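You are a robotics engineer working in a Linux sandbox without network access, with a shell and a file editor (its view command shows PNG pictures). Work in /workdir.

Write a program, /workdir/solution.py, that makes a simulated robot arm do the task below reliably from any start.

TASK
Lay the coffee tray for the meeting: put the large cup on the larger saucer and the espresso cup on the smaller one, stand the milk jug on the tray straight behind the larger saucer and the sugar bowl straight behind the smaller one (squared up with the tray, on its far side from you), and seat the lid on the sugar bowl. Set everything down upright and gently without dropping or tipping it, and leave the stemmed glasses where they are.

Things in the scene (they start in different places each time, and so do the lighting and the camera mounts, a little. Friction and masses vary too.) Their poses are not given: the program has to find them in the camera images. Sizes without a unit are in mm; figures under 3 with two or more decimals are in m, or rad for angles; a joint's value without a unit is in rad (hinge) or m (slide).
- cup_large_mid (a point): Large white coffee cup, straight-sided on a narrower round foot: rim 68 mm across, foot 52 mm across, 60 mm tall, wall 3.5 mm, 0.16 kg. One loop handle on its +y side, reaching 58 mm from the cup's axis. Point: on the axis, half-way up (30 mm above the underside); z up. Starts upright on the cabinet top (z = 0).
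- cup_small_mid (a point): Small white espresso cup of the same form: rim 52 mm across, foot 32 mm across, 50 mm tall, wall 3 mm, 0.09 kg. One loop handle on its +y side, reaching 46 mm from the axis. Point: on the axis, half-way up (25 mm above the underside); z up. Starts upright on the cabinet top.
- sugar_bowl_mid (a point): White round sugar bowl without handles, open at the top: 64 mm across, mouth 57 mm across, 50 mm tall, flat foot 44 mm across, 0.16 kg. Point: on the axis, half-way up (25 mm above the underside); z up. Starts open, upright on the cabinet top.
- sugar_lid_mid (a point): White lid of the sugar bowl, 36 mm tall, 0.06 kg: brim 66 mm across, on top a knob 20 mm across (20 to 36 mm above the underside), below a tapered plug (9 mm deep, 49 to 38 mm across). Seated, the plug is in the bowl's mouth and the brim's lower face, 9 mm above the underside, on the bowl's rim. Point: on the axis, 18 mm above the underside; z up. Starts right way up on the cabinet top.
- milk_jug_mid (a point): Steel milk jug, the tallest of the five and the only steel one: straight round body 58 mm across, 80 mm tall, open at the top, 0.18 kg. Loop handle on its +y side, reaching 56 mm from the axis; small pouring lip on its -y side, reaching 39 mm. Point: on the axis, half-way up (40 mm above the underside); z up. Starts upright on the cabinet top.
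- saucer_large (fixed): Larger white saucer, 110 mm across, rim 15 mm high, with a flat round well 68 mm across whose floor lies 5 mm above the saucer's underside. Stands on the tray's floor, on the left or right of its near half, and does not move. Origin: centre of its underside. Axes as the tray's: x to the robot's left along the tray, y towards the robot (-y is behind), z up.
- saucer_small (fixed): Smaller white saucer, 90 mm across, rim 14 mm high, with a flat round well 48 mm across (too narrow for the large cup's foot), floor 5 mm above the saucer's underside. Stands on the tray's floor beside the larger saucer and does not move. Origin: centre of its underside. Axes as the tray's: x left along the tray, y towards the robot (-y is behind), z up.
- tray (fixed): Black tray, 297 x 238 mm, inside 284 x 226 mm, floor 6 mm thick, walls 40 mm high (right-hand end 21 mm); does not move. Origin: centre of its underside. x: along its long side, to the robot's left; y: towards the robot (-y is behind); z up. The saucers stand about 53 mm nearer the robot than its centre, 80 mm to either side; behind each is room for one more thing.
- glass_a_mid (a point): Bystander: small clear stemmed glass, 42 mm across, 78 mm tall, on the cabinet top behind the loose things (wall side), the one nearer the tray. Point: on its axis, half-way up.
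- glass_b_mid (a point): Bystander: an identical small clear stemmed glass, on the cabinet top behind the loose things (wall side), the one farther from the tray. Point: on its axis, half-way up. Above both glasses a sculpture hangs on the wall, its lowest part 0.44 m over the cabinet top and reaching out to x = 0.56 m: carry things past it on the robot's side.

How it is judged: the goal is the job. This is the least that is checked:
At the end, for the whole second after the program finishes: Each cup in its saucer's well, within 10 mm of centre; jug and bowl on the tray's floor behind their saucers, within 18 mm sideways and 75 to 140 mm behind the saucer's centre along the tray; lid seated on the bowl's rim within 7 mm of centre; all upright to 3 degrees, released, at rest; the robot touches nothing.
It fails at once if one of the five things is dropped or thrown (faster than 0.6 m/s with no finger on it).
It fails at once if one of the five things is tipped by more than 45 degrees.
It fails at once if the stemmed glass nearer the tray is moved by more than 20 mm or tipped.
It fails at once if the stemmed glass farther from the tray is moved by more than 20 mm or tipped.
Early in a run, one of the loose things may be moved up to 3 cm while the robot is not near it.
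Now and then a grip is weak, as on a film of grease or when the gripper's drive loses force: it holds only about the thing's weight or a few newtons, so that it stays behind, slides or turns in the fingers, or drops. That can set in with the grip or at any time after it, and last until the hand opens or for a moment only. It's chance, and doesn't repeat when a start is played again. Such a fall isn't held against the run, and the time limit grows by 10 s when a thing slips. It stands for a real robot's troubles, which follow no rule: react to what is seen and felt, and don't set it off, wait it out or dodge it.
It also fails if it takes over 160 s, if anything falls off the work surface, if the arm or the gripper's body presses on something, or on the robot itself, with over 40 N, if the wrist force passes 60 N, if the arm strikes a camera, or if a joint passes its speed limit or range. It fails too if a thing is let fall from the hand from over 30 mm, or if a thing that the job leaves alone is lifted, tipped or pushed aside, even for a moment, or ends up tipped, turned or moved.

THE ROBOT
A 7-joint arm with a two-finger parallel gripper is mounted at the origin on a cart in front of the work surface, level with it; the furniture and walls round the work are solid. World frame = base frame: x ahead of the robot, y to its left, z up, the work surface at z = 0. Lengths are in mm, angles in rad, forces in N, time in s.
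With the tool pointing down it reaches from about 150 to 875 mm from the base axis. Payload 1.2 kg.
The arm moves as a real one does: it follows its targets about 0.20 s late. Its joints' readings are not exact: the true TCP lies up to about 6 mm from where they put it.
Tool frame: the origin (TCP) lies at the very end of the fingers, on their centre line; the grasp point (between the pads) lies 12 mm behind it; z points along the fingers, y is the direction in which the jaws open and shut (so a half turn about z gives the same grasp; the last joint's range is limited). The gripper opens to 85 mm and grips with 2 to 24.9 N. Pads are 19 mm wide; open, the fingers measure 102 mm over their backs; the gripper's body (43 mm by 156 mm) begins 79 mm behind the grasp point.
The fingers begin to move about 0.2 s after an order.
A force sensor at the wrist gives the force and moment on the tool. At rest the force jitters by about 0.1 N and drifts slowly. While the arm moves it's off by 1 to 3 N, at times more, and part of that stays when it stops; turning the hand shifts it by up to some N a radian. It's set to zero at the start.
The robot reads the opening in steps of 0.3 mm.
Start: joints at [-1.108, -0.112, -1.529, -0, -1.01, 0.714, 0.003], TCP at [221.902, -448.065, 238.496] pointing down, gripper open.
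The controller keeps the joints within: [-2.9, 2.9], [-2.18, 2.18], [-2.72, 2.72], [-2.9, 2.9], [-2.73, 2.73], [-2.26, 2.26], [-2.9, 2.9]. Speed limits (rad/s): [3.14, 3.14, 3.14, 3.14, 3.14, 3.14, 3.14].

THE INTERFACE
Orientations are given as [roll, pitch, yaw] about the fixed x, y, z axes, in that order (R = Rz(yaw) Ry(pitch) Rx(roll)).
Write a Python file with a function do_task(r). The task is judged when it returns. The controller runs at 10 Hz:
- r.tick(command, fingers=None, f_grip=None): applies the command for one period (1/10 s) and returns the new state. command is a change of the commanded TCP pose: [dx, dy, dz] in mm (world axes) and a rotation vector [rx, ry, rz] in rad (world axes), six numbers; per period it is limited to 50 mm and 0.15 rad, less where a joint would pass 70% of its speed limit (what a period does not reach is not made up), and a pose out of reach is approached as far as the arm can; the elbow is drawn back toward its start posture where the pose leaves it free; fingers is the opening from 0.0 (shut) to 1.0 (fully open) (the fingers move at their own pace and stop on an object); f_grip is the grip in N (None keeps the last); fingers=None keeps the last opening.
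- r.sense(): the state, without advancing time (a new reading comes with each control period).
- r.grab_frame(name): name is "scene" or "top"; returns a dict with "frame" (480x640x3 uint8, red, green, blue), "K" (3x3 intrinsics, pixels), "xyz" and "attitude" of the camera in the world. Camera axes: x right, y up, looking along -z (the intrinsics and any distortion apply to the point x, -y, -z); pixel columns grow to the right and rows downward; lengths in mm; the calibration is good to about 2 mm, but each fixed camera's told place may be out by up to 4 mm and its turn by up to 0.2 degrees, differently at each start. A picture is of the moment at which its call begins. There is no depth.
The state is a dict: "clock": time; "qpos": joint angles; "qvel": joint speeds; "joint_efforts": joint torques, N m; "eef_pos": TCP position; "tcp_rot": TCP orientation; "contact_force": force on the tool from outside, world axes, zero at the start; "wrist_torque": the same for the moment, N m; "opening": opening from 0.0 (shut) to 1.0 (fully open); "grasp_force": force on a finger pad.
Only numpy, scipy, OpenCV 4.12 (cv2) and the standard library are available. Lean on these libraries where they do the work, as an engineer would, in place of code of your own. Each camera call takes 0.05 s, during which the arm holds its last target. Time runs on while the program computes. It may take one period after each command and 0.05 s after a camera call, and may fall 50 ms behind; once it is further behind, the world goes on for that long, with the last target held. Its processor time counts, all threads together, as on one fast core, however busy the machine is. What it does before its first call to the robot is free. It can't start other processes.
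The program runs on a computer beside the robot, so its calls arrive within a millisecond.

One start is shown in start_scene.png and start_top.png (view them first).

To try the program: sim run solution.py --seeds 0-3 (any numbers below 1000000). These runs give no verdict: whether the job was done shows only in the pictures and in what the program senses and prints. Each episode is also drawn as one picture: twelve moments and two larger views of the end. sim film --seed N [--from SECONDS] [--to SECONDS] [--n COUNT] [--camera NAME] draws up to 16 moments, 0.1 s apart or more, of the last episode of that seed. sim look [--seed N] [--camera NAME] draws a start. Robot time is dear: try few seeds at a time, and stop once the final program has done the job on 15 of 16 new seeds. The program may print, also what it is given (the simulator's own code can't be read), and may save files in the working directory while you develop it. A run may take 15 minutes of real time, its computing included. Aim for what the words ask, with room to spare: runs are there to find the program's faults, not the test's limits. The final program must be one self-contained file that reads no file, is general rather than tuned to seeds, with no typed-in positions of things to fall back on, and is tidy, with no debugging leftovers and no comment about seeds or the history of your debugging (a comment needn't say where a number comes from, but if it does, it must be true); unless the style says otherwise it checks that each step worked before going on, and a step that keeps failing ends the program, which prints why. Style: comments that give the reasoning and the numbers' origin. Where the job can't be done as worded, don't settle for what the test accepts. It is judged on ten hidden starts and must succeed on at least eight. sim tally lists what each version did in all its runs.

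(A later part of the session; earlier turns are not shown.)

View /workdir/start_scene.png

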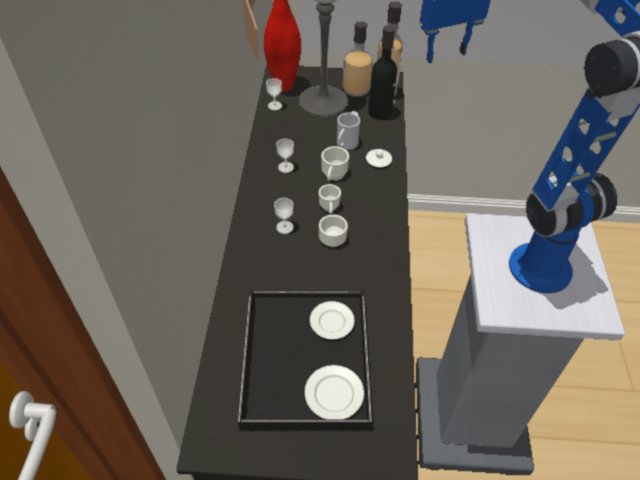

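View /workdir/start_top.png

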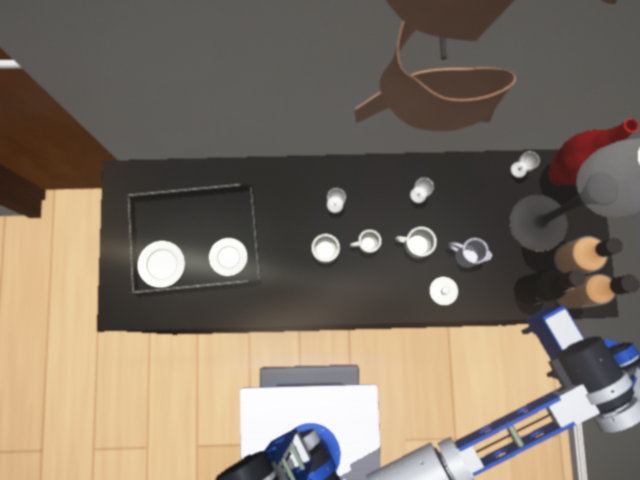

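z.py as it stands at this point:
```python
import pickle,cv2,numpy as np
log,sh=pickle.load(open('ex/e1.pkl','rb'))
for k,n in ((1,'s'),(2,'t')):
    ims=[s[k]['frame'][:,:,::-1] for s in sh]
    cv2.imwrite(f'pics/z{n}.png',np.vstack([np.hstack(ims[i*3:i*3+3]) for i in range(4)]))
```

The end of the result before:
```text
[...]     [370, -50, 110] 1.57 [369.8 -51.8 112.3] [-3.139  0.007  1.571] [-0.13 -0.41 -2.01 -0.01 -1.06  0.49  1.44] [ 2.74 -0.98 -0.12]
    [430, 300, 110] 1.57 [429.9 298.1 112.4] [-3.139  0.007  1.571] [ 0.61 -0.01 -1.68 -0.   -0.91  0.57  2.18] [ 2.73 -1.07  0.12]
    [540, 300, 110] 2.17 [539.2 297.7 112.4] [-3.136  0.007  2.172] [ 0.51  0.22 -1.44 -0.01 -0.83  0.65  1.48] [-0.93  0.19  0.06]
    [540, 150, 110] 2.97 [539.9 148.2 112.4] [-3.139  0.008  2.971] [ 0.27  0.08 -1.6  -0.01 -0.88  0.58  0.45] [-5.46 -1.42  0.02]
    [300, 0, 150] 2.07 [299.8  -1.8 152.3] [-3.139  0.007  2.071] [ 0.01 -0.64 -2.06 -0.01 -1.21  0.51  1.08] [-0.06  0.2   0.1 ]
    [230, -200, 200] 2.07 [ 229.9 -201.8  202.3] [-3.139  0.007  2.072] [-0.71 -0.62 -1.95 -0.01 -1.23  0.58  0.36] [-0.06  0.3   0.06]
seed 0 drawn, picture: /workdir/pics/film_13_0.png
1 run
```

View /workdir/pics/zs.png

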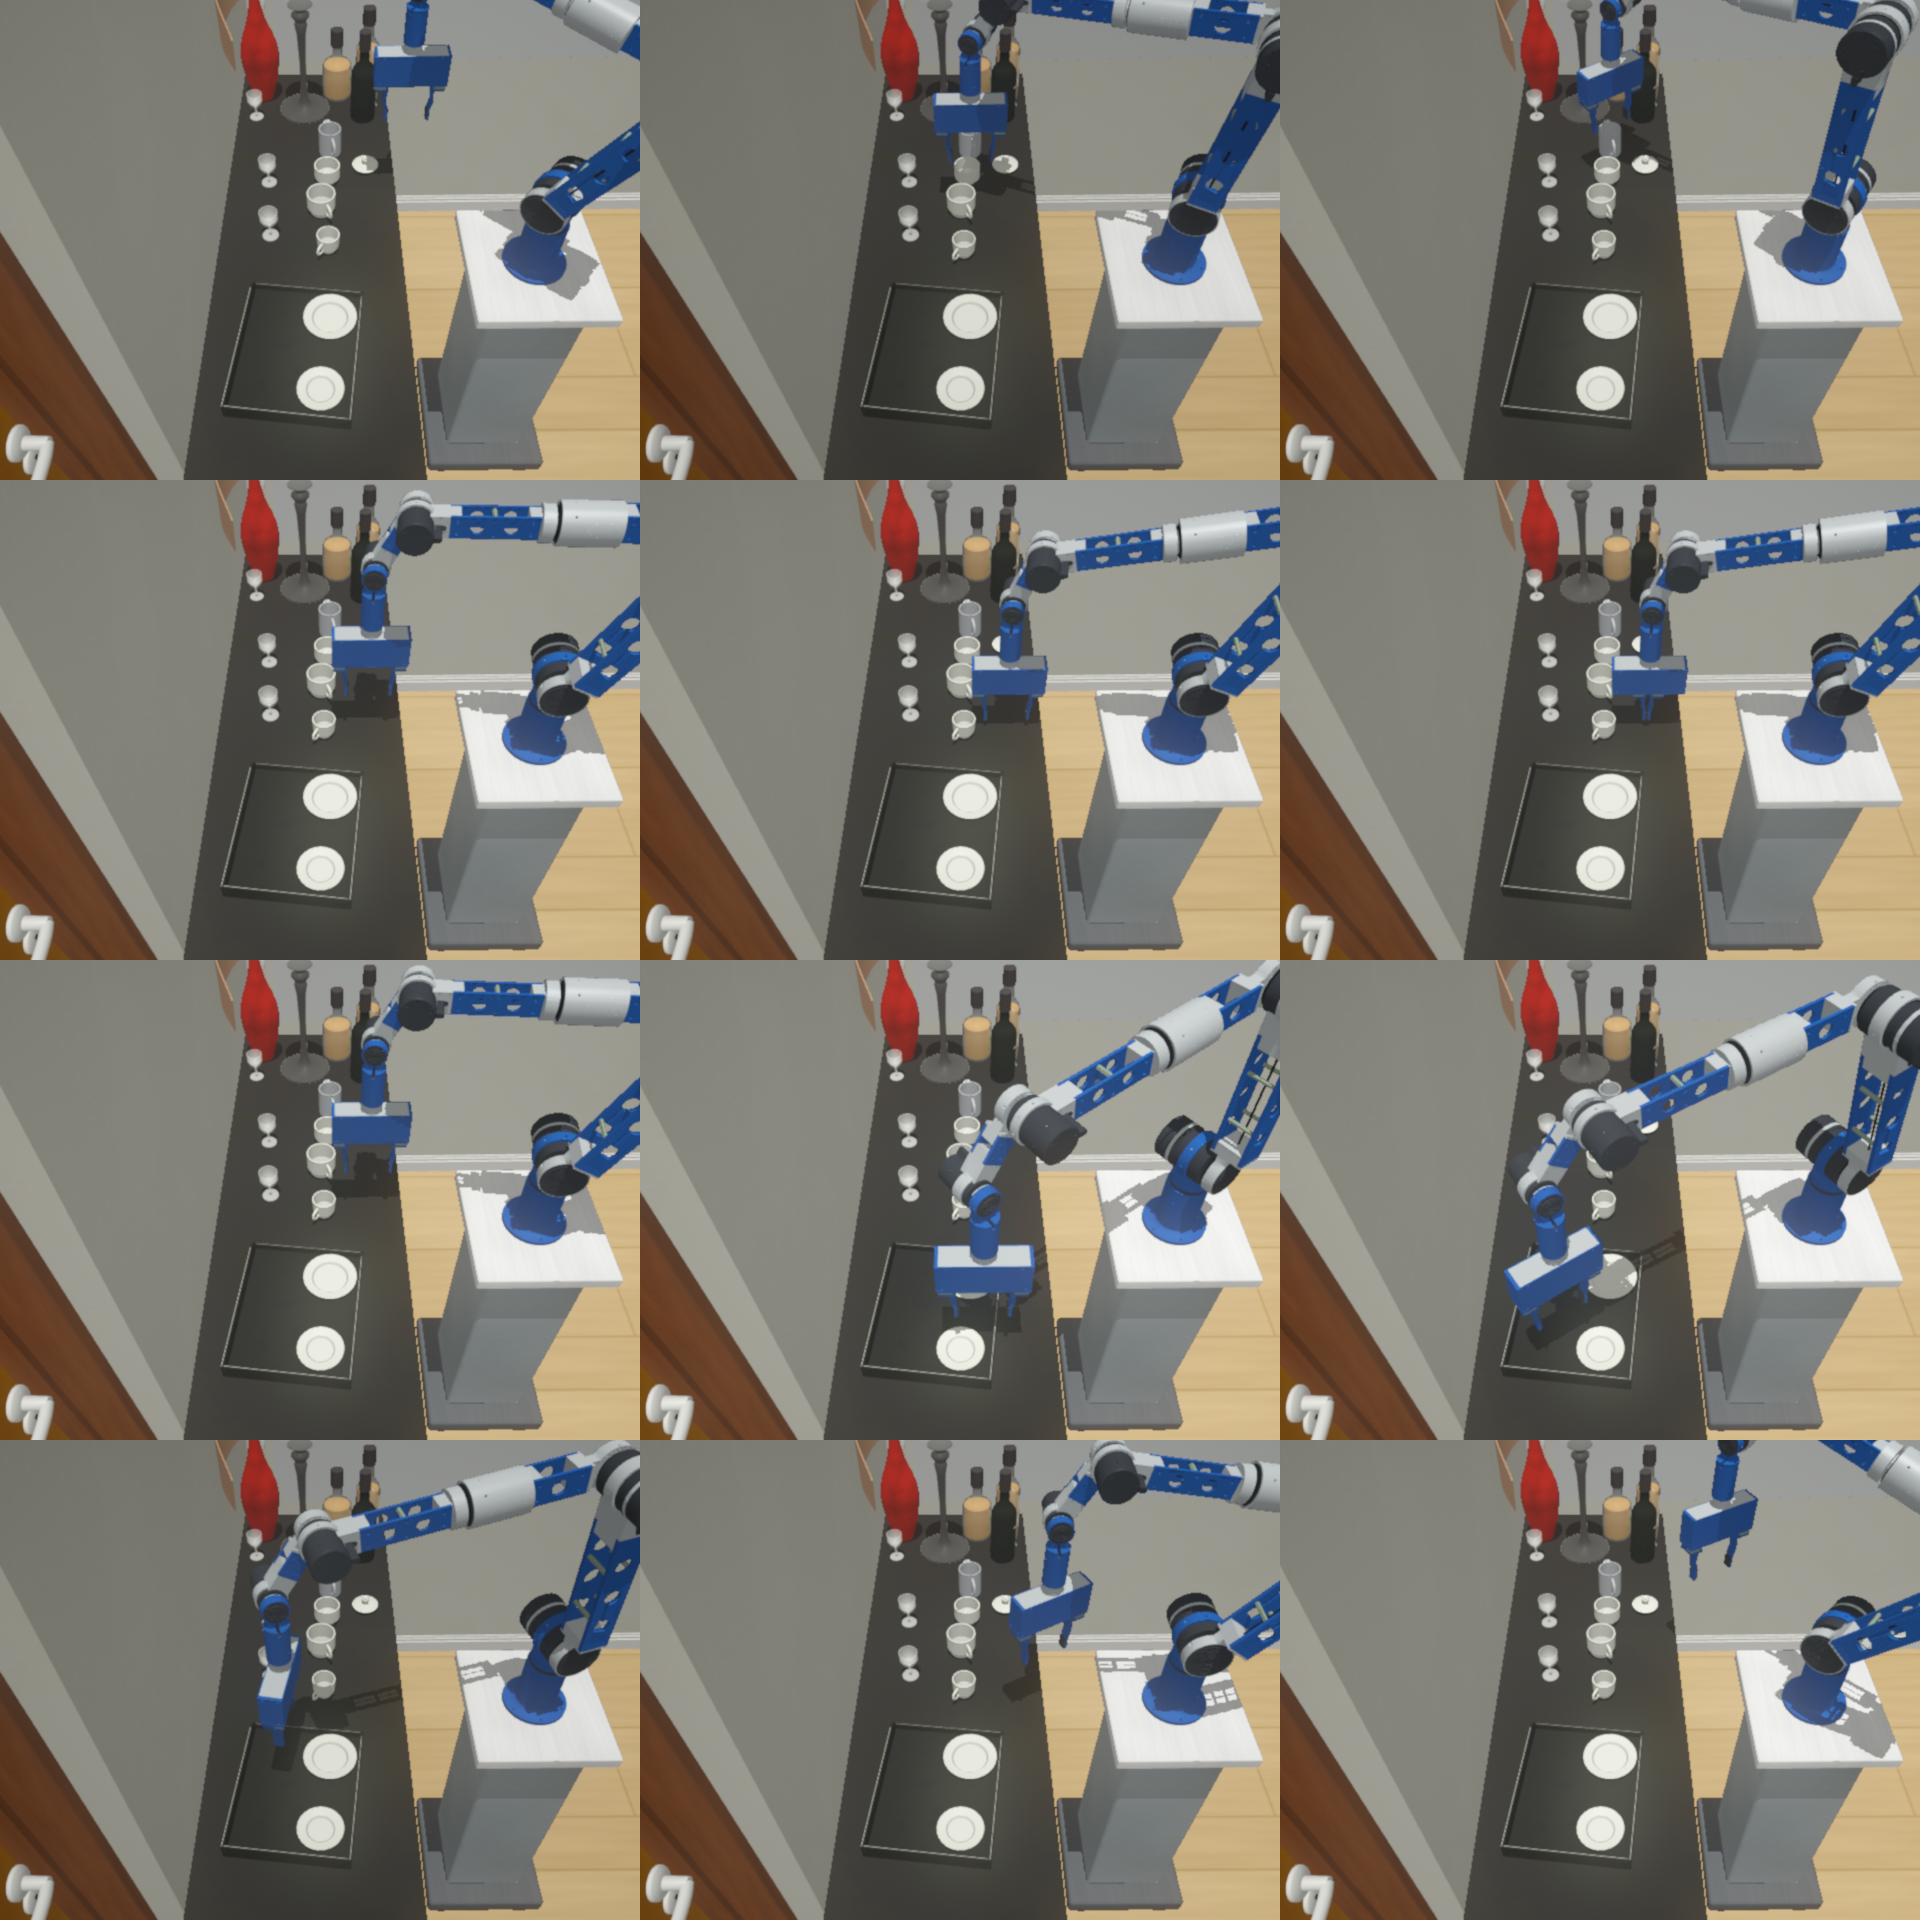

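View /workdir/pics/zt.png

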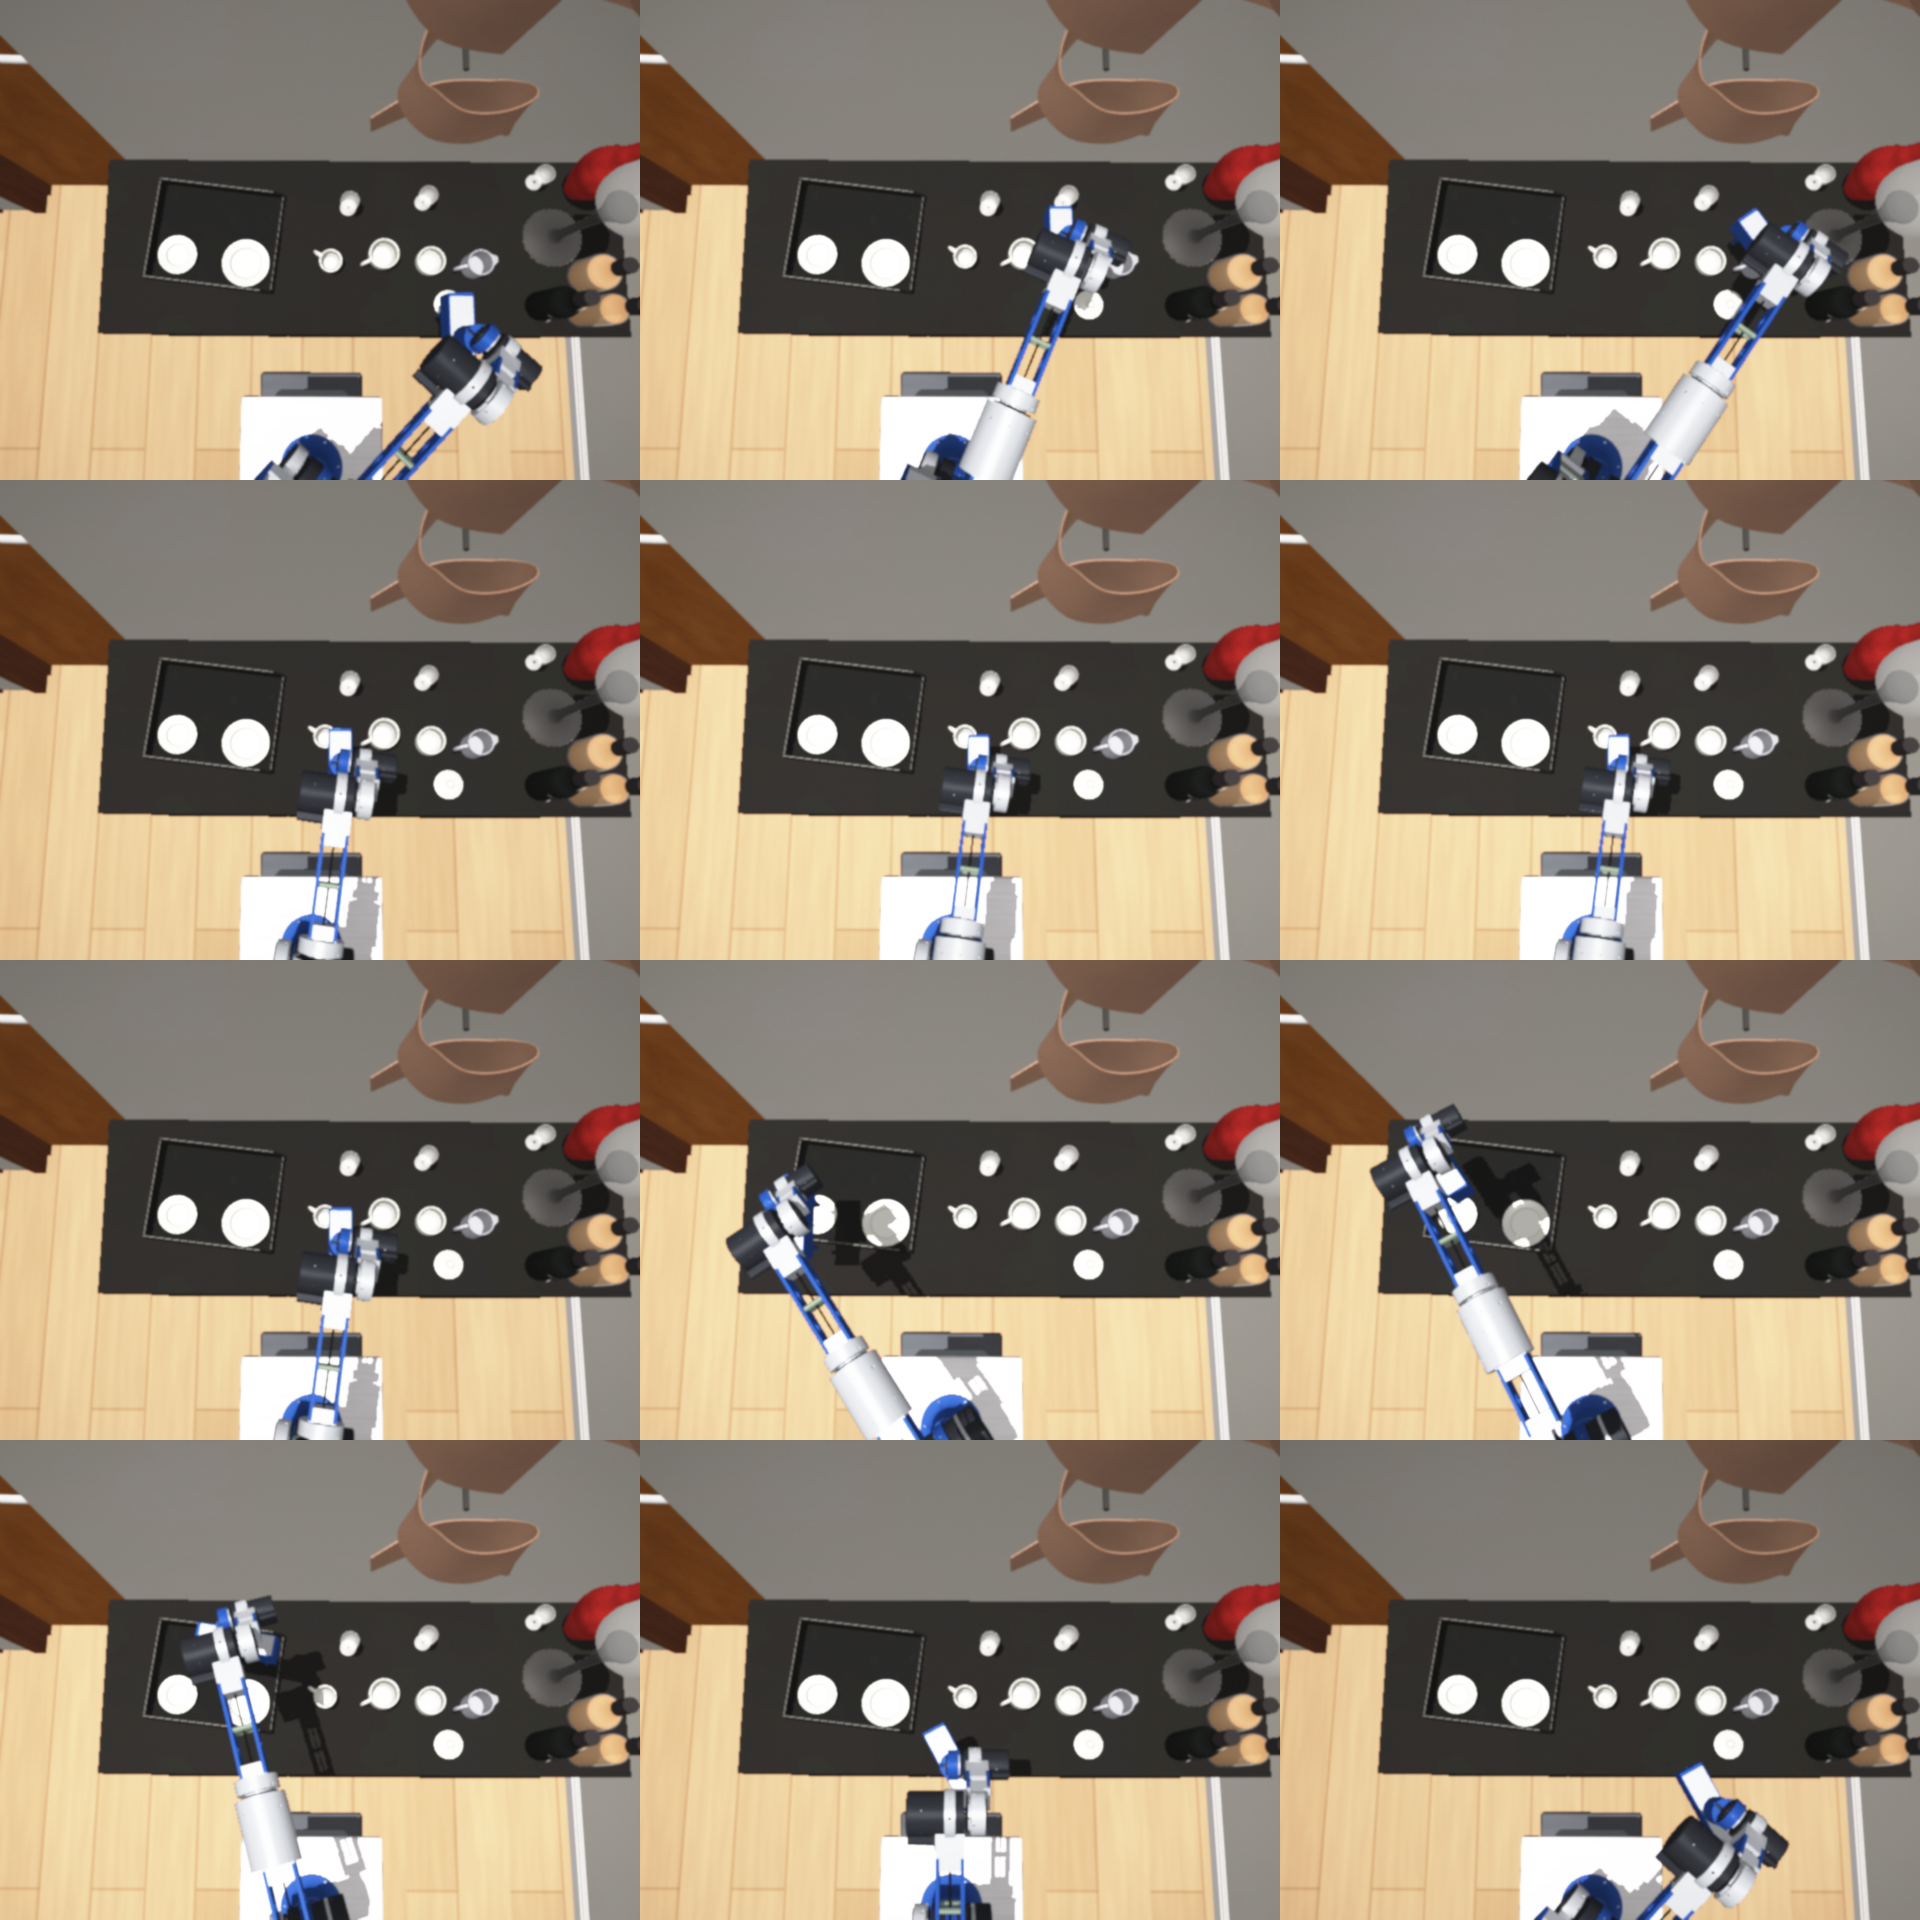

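```bash
cd /workdir; cat > z.py <<'E'
import pickle,cv2,numpy as np
from scipy.spatial.transform import Rotation as Ro
log,sh=pickle.load(open('ex/e1.pkl','rb'))
def proj(c,p):
    q=(np.atleast_2d(p)-c['xyz'])@Ro.from_euler('xyz',c['attitude']).as_matrix()*[1,-1,-1]
    return (q/q[:,2:])@c['K'].T[:,:2]
ims=[]
for i in (0,1,4,5,7,8,9,10):
    s,c,_=sh[i]; u=proj(c,s['eef_pos'])[0]; x0,y0=int(u[0])-55,int(u[1])-85
    im=cv2.resize(c['frame'][y0:y0+110,x0:x0+110,::-1],None,fx=4,fy=4,interpolation=cv2.INTER_NEAREST)
    R=Ro.from_euler('xyz',s['tcp_rot']).as_matrix()
    pts=[[0,0,0]]+[[a,b,-91] for a in(-21.5,21.5) for b in (-78,78)]+[[a,b*(s['opening']*42.5+e),0] for a in(-9.5,9.5) for b in (-1,1) for e in (0,8.5)]
    for v in proj(c,s['eef_pos']+np.array(pts)@R.T): cv2.circle(im,(int((v[0]-x0+.5)*4),int((v[1]-y0+.5)*4)),2,(0,0,255),-1)
    ims.append(im)
cv2.imwrite('pics/z.png',np.vstack([np.hstack(ims[:4]),np.hstack(ims[4:])]))
for s,P,_ in log[::3]: print(round(s['clock'],1),(s['eef_pos']-P).round(1),s['contact_force'].round(1),s['wrist_torque'].round(2),round(s['opening'],2),round(s['grasp_force'],1))
E
python3 z.py
```

View /workdir/pics/z.png

```text
0.1 [-0.1 -0.2  0.1] [ 0. -0.  0.] [-0.01 -0.01  0.01] 1.0 0.0
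0.4 [ -3.5 -11.8   4.8] [-0.6 -0.4  0.3] [-0.05  0.02 -0.  ] 1.0 0.0
0.7 [ -6.8 -25.7   7.5] [-0.2 -0.3 -0. ] [-0.02 -0.    0.01] 1.0 0.0
1.0 [ -9.2 -35.7   9.7] [ 0.9 -0.2 -0.5] [ 0.01 -0.02 -0.01] 1.0 0.0
1.3 [ -9.6 -33.5   9.8] [ 0.8 -0.4 -0.3] [ 0.01 -0.04  0.  ] 1.0 0.0
1.6 [ -4.9 -20.8   7.7] [ 2.1 -0.3 -0. ] [-0.03 -0.07  0.01] 1.0 0.0
1.9 [-0.8 -6.   4.9] [ 2.8 -0.9 -0.1] [-0.03 -0.1  -0.  ] 1.0 0.0
2.2 [-0.  -1.9  2.7] [ 2.5 -1.1 -0.2] [-0.02 -0.09  0.01] 1.0 0.0
2.5 [-0.1 -1.8  2.4] [ 2.5 -1.1 -0.1] [-0.04 -0.09  0.02] 1.0 0.0
2.9 [-0.3 -1.9  2.4] [ 2.7 -1.2 -0.2] [-0.03 -0.1   0.  ] 1.0 0.0
3.2 [-8.8 -5.   6.5] [ 2.5 -1.3 -0.1] [-0.04 -0.08  0.  ] 1.0 0.0
3.5 [-21.4  -8.3  10.9] [ 2.8 -0.9 -0.3] [-0.04 -0.09 -0.  ] 1.0 0.0
3.8 [-29.5 -10.2  14.6] [ 2.8 -1.3  0.3] [-0.02 -0.08  0.01] 1.0 0.0
4.1 [-28.2 -10.3  15.2] [ 2.8 -1.4 -0.1] [-0.03 -0.08  0.  ] 1.0 0.0
4.4 [-17.1  -4.6  10.7] [ 2.8  0.3 -0. ] [ 0.06 -0.14  0.01] 1.0 0.0
4.7 [-4.7 -3.2  5. ] [ 2.7 -1.2 -0. ] [-0.01 -0.1  -0.01] 1.0 0.0
5.0 [-0.5 -2.3  2.7] [ 2.6 -1.1 -0.1] [-0.03 -0.1  -0.  ] 1.0 0.0
5.3 [-1.4 -1.6  2.4] [ 2.6 -1.1 -0.2] [-0.05 -0.08  0.01] 1.0 0.0
5.7 [-0.3 -1.5  2.3] [ 2.6 -1.1 -0. ] [-0.03 -0.1   0.01] 1.0 0.0
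6.0 [ 0.3 10.2  2.4] [ 2.9 -0.4  0.2] [-0.01 -0.08 -0.  ] 1.0 0.0
6.3 [ 0.6 25.4  2.4] [ 1.3 -1.   0. ] [-0.01 -0.06 -0.01] 1.0 0.0
6.6 [ 0.6 26.8  2.4] [ 0.4 -0.4 -0.3] [ 0.01 -0.03 -0.01] 1.0 0.0
6.9 [-2.3  9.1  2.3] [-1.1 -0.6  0.7] [-0.05  0.04  0.02] 1.0 0.0
7.2 [-1.6 -2.2  2.2] [-0.9  0.3 -0.1] [ 0.02  0.04 -0.02] 1.0 0.0
7.5 [-0.8 -2.6  2.4] [-0.8  0.1 -0.1] [ 0.03  0.03 -0.01] 1.0 0.0
7.8 [-0.2 -2.1  2.4] [-0.7  0.4 -0.1] [0.01 0.04 0.  ] 1.0 0.0
8.2 [ 2.5 -8.6  2.9] [-1.   0.1 -0.2] [0.01 0.02 0.02] 1.0 0.0
8.5 [  8.7 -28.6   4.6] [-0.6 -0.  -0.1] [-0.    0.03 -0.01] 1.0 0.0
8.8 [ 14.7 -46.3   6.5] [ 0.5 -0.  -0.4] [-0.02  0.    0.  ] 1.0 0.0
9.1 [ 16.  -49.9   7.4] [ 0.6 -0.6 -0. ] [-0.02 -0.03 -0.  ] 1.0 0.0
9.4 [ 12.6 -34.9   6.6] [1.6 0.7 0.8] [ 0.09 -0.1  -0.  ] 1.0 0.0
9.7 [  5.5 -14.6   4.9] [ 2.6 -0.5 -0.1] [-0.02 -0.08  0.01] 1.0 0.0
10.0 [ 0.9 -1.9  3.3] [ 2.6 -1.  -0.1] [-0.04 -0.07  0.  ] 1.0 0.0
10.3 [-0.1 -1.6  2.4] [ 2.8 -1.2  0.1] [-0.03 -0.08 -0.  ] 1.0 0.0
10.6 [-0.2 -1.7  2.3] [ 2.9 -1.1  0.2] [-0.03 -0.1   0.  ] 1.0 0.0
11.0 [-0.4 -1.9  6.3] [ 2.8 -1.1 -0. ] [-0.04 -0.06 -0.01] 1.0 0.0
11.3 [ 0.1 -2.  16.9] [ 2.4 -1.4  0.4] [-0.04 -0.09 -0.  ] 1.0 0.0
11.6 [-0.  -1.9 20.6] [ 2.4 -1.1  0.2] [-0.05 -0.08  0.01] 1.0 0.0
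11.9 [-0.2 -1.9 14.6] [ 3.  -1.3 -0.1] [-0.04 -0.09 -0.01] 1.0 0.0
12.2 [-0.2 -1.9  5. ] [ 2.8 -1.2  0.1] [-0.03 -0.09  0.01] 1.0 0.0
12.5 [-0.  -1.9  2.6] [ 2.7 -1.   0.2] [-0.04 -0.1   0.01] 1.0 0.0
12.8 [-0.1 -1.9  2.4] [ 2.7 -0.9  0.2] [-0.03 -0.07 -0.  ] 1.0 0.0
13.2 [-0.1 -1.9  2.3] [ 2.8 -1.   0.2] [-0.03 -0.08 -0.  ] 1.0 0.0
13.5 [-0.1 -1.9  2.3] [ 2.7 -1.   0.1] [-0.02 -0.07 -0.01] 0.61 0.0
13.8 [-0.2 -1.9  2.3] [ 2.6 -1.1  0.1] [-0.03 -0.09 -0.01] 0.14 0.0
14.1 [-0.2 -1.9  2.3] [ 2.6 -1.   0.2] [-0.02 -0.09  0.01] 0.01 0.0
14.4 [-0.2 -1.9  2.2] [ 2.7 -1.   0.1] [-0.04 -0.08  0.  ] 0.01 0.0
14.7 [-0.2 -1.9  2.2] [ 2.7 -1.1  0.2] [-0.04 -0.09  0.  ] 0.01 0.0
15.1 [-0.2 -1.9  4.5] [ 2.6 -0.9  0.3] [-0.03 -0.1   0.01] 0.01 0.0
15.4 [-0.2 -1.9  4.4] [ 2.6 -1.2  0.1] [-0.04 -0.1   0.02] 0.01 0.0
15.7 [-0.2 -1.9  4.3] [ 2.8 -1.   0.2] [-0.04 -0.1   0.01] 0.01 0.0
16.0 [-0.2 -1.9  4.3] [ 2.7 -1.   0.2] [-0.01 -0.09 -0.  ] 0.01 0.0
16.3 [-0.2 -1.9  4.3] [ 2.7 -1.2  0.1] [-0.03 -0.08  0.  ] 0.01 0.0
16.6 [-0.2 -1.9  4.3] [ 2.7 -1.1  0.2] [-0.04 -0.08  0.01] 0.01 0.0
16.9 [-0.2 -1.9  4.3] [ 3.  -1.1  0.2] [-0.02 -0.09  0.02] 0.01 0.0
17.2 [-0.2 -1.9  4.3] [ 2.8 -1.2  0.1] [-0.05 -0.08  0.  ] 0.01 0.0
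17.5 [-0.2 -1.9  4.9] [ 1.8 -1.1  5.4] [-0.01  0.08  0.01] 0.01 2.8
17.8 [ 3.8 -2.  -1.8] [4.  0.5 6.2] [ 0.29 -0.35 -0.01] 0.1 2.9
18.1 [ -2.1  -3.9 -21.1] [ 2.6 -1.9 -0.2] [-0.1  -0.12  0.01] 0.55 0.0
18.4 [ -0.7  -2.3 -24.8] [ 2.8 -0.8  0.1] [-0.04 -0.1   0.  ] 0.98 0.0
18.7 [  0.1  -1.9 -15.6] [ 3.  -1.3  0. ] [-0.05 -0.09  0.  ] 1.0 0.0
19.0 [-0.1 -1.8 -1.5] [ 2.5 -1.4  0.1] [-0.03 -0.09 -0.  ] 1.0 0.0
19.3 [-0.3 -1.8  1.9] [ 2.6 -1.  -0. ] [-0.02 -0.09  0.01] 1.0 0.0
19.6 [-0.2 -1.8  2.2] [ 2.8 -1.  -0. ] [-0.02 -0.09  0.  ] 1.0 0.0
20.0 [-0.4 -3.4  2.3] [ 2.7 -1.   0. ] [-0.02 -0.09  0.  ] 1.0 0.0
20.3 [ -2.5 -15.6   2.7] [ 2.7 -1.2  0.2] [-0.05 -0.08  0.02] 1.0 0.0
20.6 [ -5.2 -32.7   3. ] [ 3.1 -1.5 -0. ] [-0.05 -0.07 -0.01] 1.0 0.0
20.9 [ -7.2 -46.9   3. ] [ 2.7 -1.4 -0.5] [-0.05 -0.08  0.01] 1.0 0.0
21.2 [ -7.7 -52.    3.2] [ 2.9 -1.4  0.6] [-0.02 -0.09  0.  ] 1.0 0.0
21.5 [ -7.5 -44.5   3.4] [ 2.7 -1.  -0.3] [-0.04 -0.1   0.02] 1.0 0.0
21.8 [ -5.2 -27.3   3.3] [ 2.8 -0.5  0.2] [ 0.   -0.1   0.01] 1.0 0.0
22.1 [ -2.3 -12.2   2.5] [ 2.8 -1.1  0.5] [-0.02 -0.09 -0.  ] 1.0 0.0
22.4 [-0.3 -3.4  2.4] [ 2.6 -0.9  0.1] [-0.02 -0.08  0.  ] 1.0 0.0
22.7 [-0.  -2.2  2.4] [ 2.7 -1.   0.1] [-0.04 -0.07 -0.02] 1.0 0.0
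23.0 [-0.1 -1.9  2.4] [ 2.7 -1.1  0.1] [-0.04 -0.1   0.01] 1.0 0.0
23.4 [-6.4 -1.9  2.4] [ 2.5 -0.9  0.2] [-0.02 -0.07  0.01] 1.0 0.0
23.7 [-20.3  -1.4   2.4] [ 1.3 -0.6  0.1] [-0.02 -0.07  0.01] 1.0 0.0
24.0 [-26.7  -1.1   2.4] [ 0.8 -0.3  0.2] [-0.01 -0.04  0.01] 1.0 0.0
24.3 [-17.6  -1.5   2.2] [ 0.2  0.3 -0.1] [ 0.02 -0.   -0.01] 1.0 0.0
24.6 [-2.  -4.   2.1] [-0.7  0.4  0.4] [0.01 0.02 0.01] 1.0 0.0
24.9 [ 0.3 -3.   2.3] [-1.   0.3  0.1] [0.02 0.04 0.  ] 1.0 0.0
25.2 [-0.5 -2.3  2.4] [-0.9  0.2  0.1] [ 0.03  0.03 -0.  ] 1.0 0.0
25.6 [-0.4  1.   2.4] [-0.8  0.1  0. ] [-0.01  0.04 -0.02] 1.0 0.0
25.9 [ 0.9 23.5  2.8] [-1.1  0.4 -0.1] [ 0.01  0.04 -0.03] 1.0 0.0
26.2 [ 1.5 37.1  3. ] [-2.9 -0.1 -0.8] [-0.    0.1  -0.01] 1.0 0.0
26.5 [ 1.3 30.4  3.3] [-4.3 -0.3  0.3] [-0.01  0.16 -0.01] 1.0 0.0
26.8 [2.1 8.8 3.3] [-5.8 -1.2  0.1] [-0.02  0.2  -0.03] 1.0 0.0
27.1 [ 1.  -0.9  2.8] [-5.3 -1.4 -0.1] [-0.04  0.18 -0.05] 1.0 0.0
27.4 [-0.  -1.7  2.4] [-5.4 -1.4 -0. ] [-0.04  0.21 -0.03] 1.0 0.0
27.8 [-0.  -1.8  2.4] [-5.5 -1.4  0. ] [-0.04  0.19 -0.05] 1.0 0.0
28.1 [5.4 1.6 1.4] [-5.1 -1.4  0.1] [-0.04  0.18 -0.03] 1.0 0.0
28.4 [17.5 10.5 -0.4] [-5.1 -1.2  0.2] [-0.04  0.16 -0.03] 1.0 0.0
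28.7 [28.1 17.  -1.8] [-4.3 -0.7  0.6] [-0.01  0.16 -0.02] 1.0 0.0
29.0 [33.9 20.8 -2.2] [-2.8 -0.3  0.8] [-0.01  0.12 -0.04] 1.0 0.0
29.3 [31.  19.1 -1.6] [-3.2 -0.2  0.8] [-0.01  0.08 -0.01] 1.0 0.0
29.6 [22.5 13.6 -0.3] [-1.9  0.7 -0.6] [ 0.01  0.06 -0.  ] 1.0 0.0
29.9 [10.9  4.3  1.3] [-0.2  0.3 -0.6] [ 0.02  0.02 -0.02] 1.0 0.0
30.2 [ 1.9 -0.9  2.1] [-0.3  0.   0.1] [-0.01  0.03 -0.01] 1.0 0.0
30.5 [-0.  -1.7  2.3] [-0.   0.2  0. ] [0.01 0.01 0.  ] 1.0 0.0
30.8 [-0.1 -1.8  2.3] [-0.1  0.2 -0. ] [ 0.  0. -0.] 1.0 0.0
31.2 [ 0.4 -0.3  2. ] [0.  0.3 0.1] [0.02 0.   0.  ] 1.0 0.0
31.5 [ 4.7 12.4 -1. ] [-0.5  0.3  0.2] [0.01 0.01 0.01] 1.0 0.0
31.8 [ 9.  26.1 -6.2] [ 0.2  0.5 -0. ] [ 0.03  0.01 -0.02] 1.0 0.0
32.1 [10.8 33.3 -9.9] [-0.4  0.5 -0. ] [ 0.03  0.01 -0.01] 1.0 0.0
32.4 [ 8.5 28.3 -8. ] [-0.2  0.5  0.3] [ 0.02  0.01 -0.  ] 1.0 0.0
32.7 [ 2.4 14.3 -4.5] [-0.1  0.   0.3] [-0.02  0.03  0.  ] 1.0 0.0
33.0 [-0.6  1.1  0.4] [-0.4  0.1  0.2] [-0.01  0.03 -0.03] 1.0 0.0
33.3 [-0.3 -1.5  2.1] [-0.1  0.3  0. ] [ 0.01  0.   -0.01] 1.0 0.0
33.6 [-0.1 -1.7  2.3] [-0.   0.2 -0. ] [ 0.02 -0.   -0.01] 1.0 0.0
```

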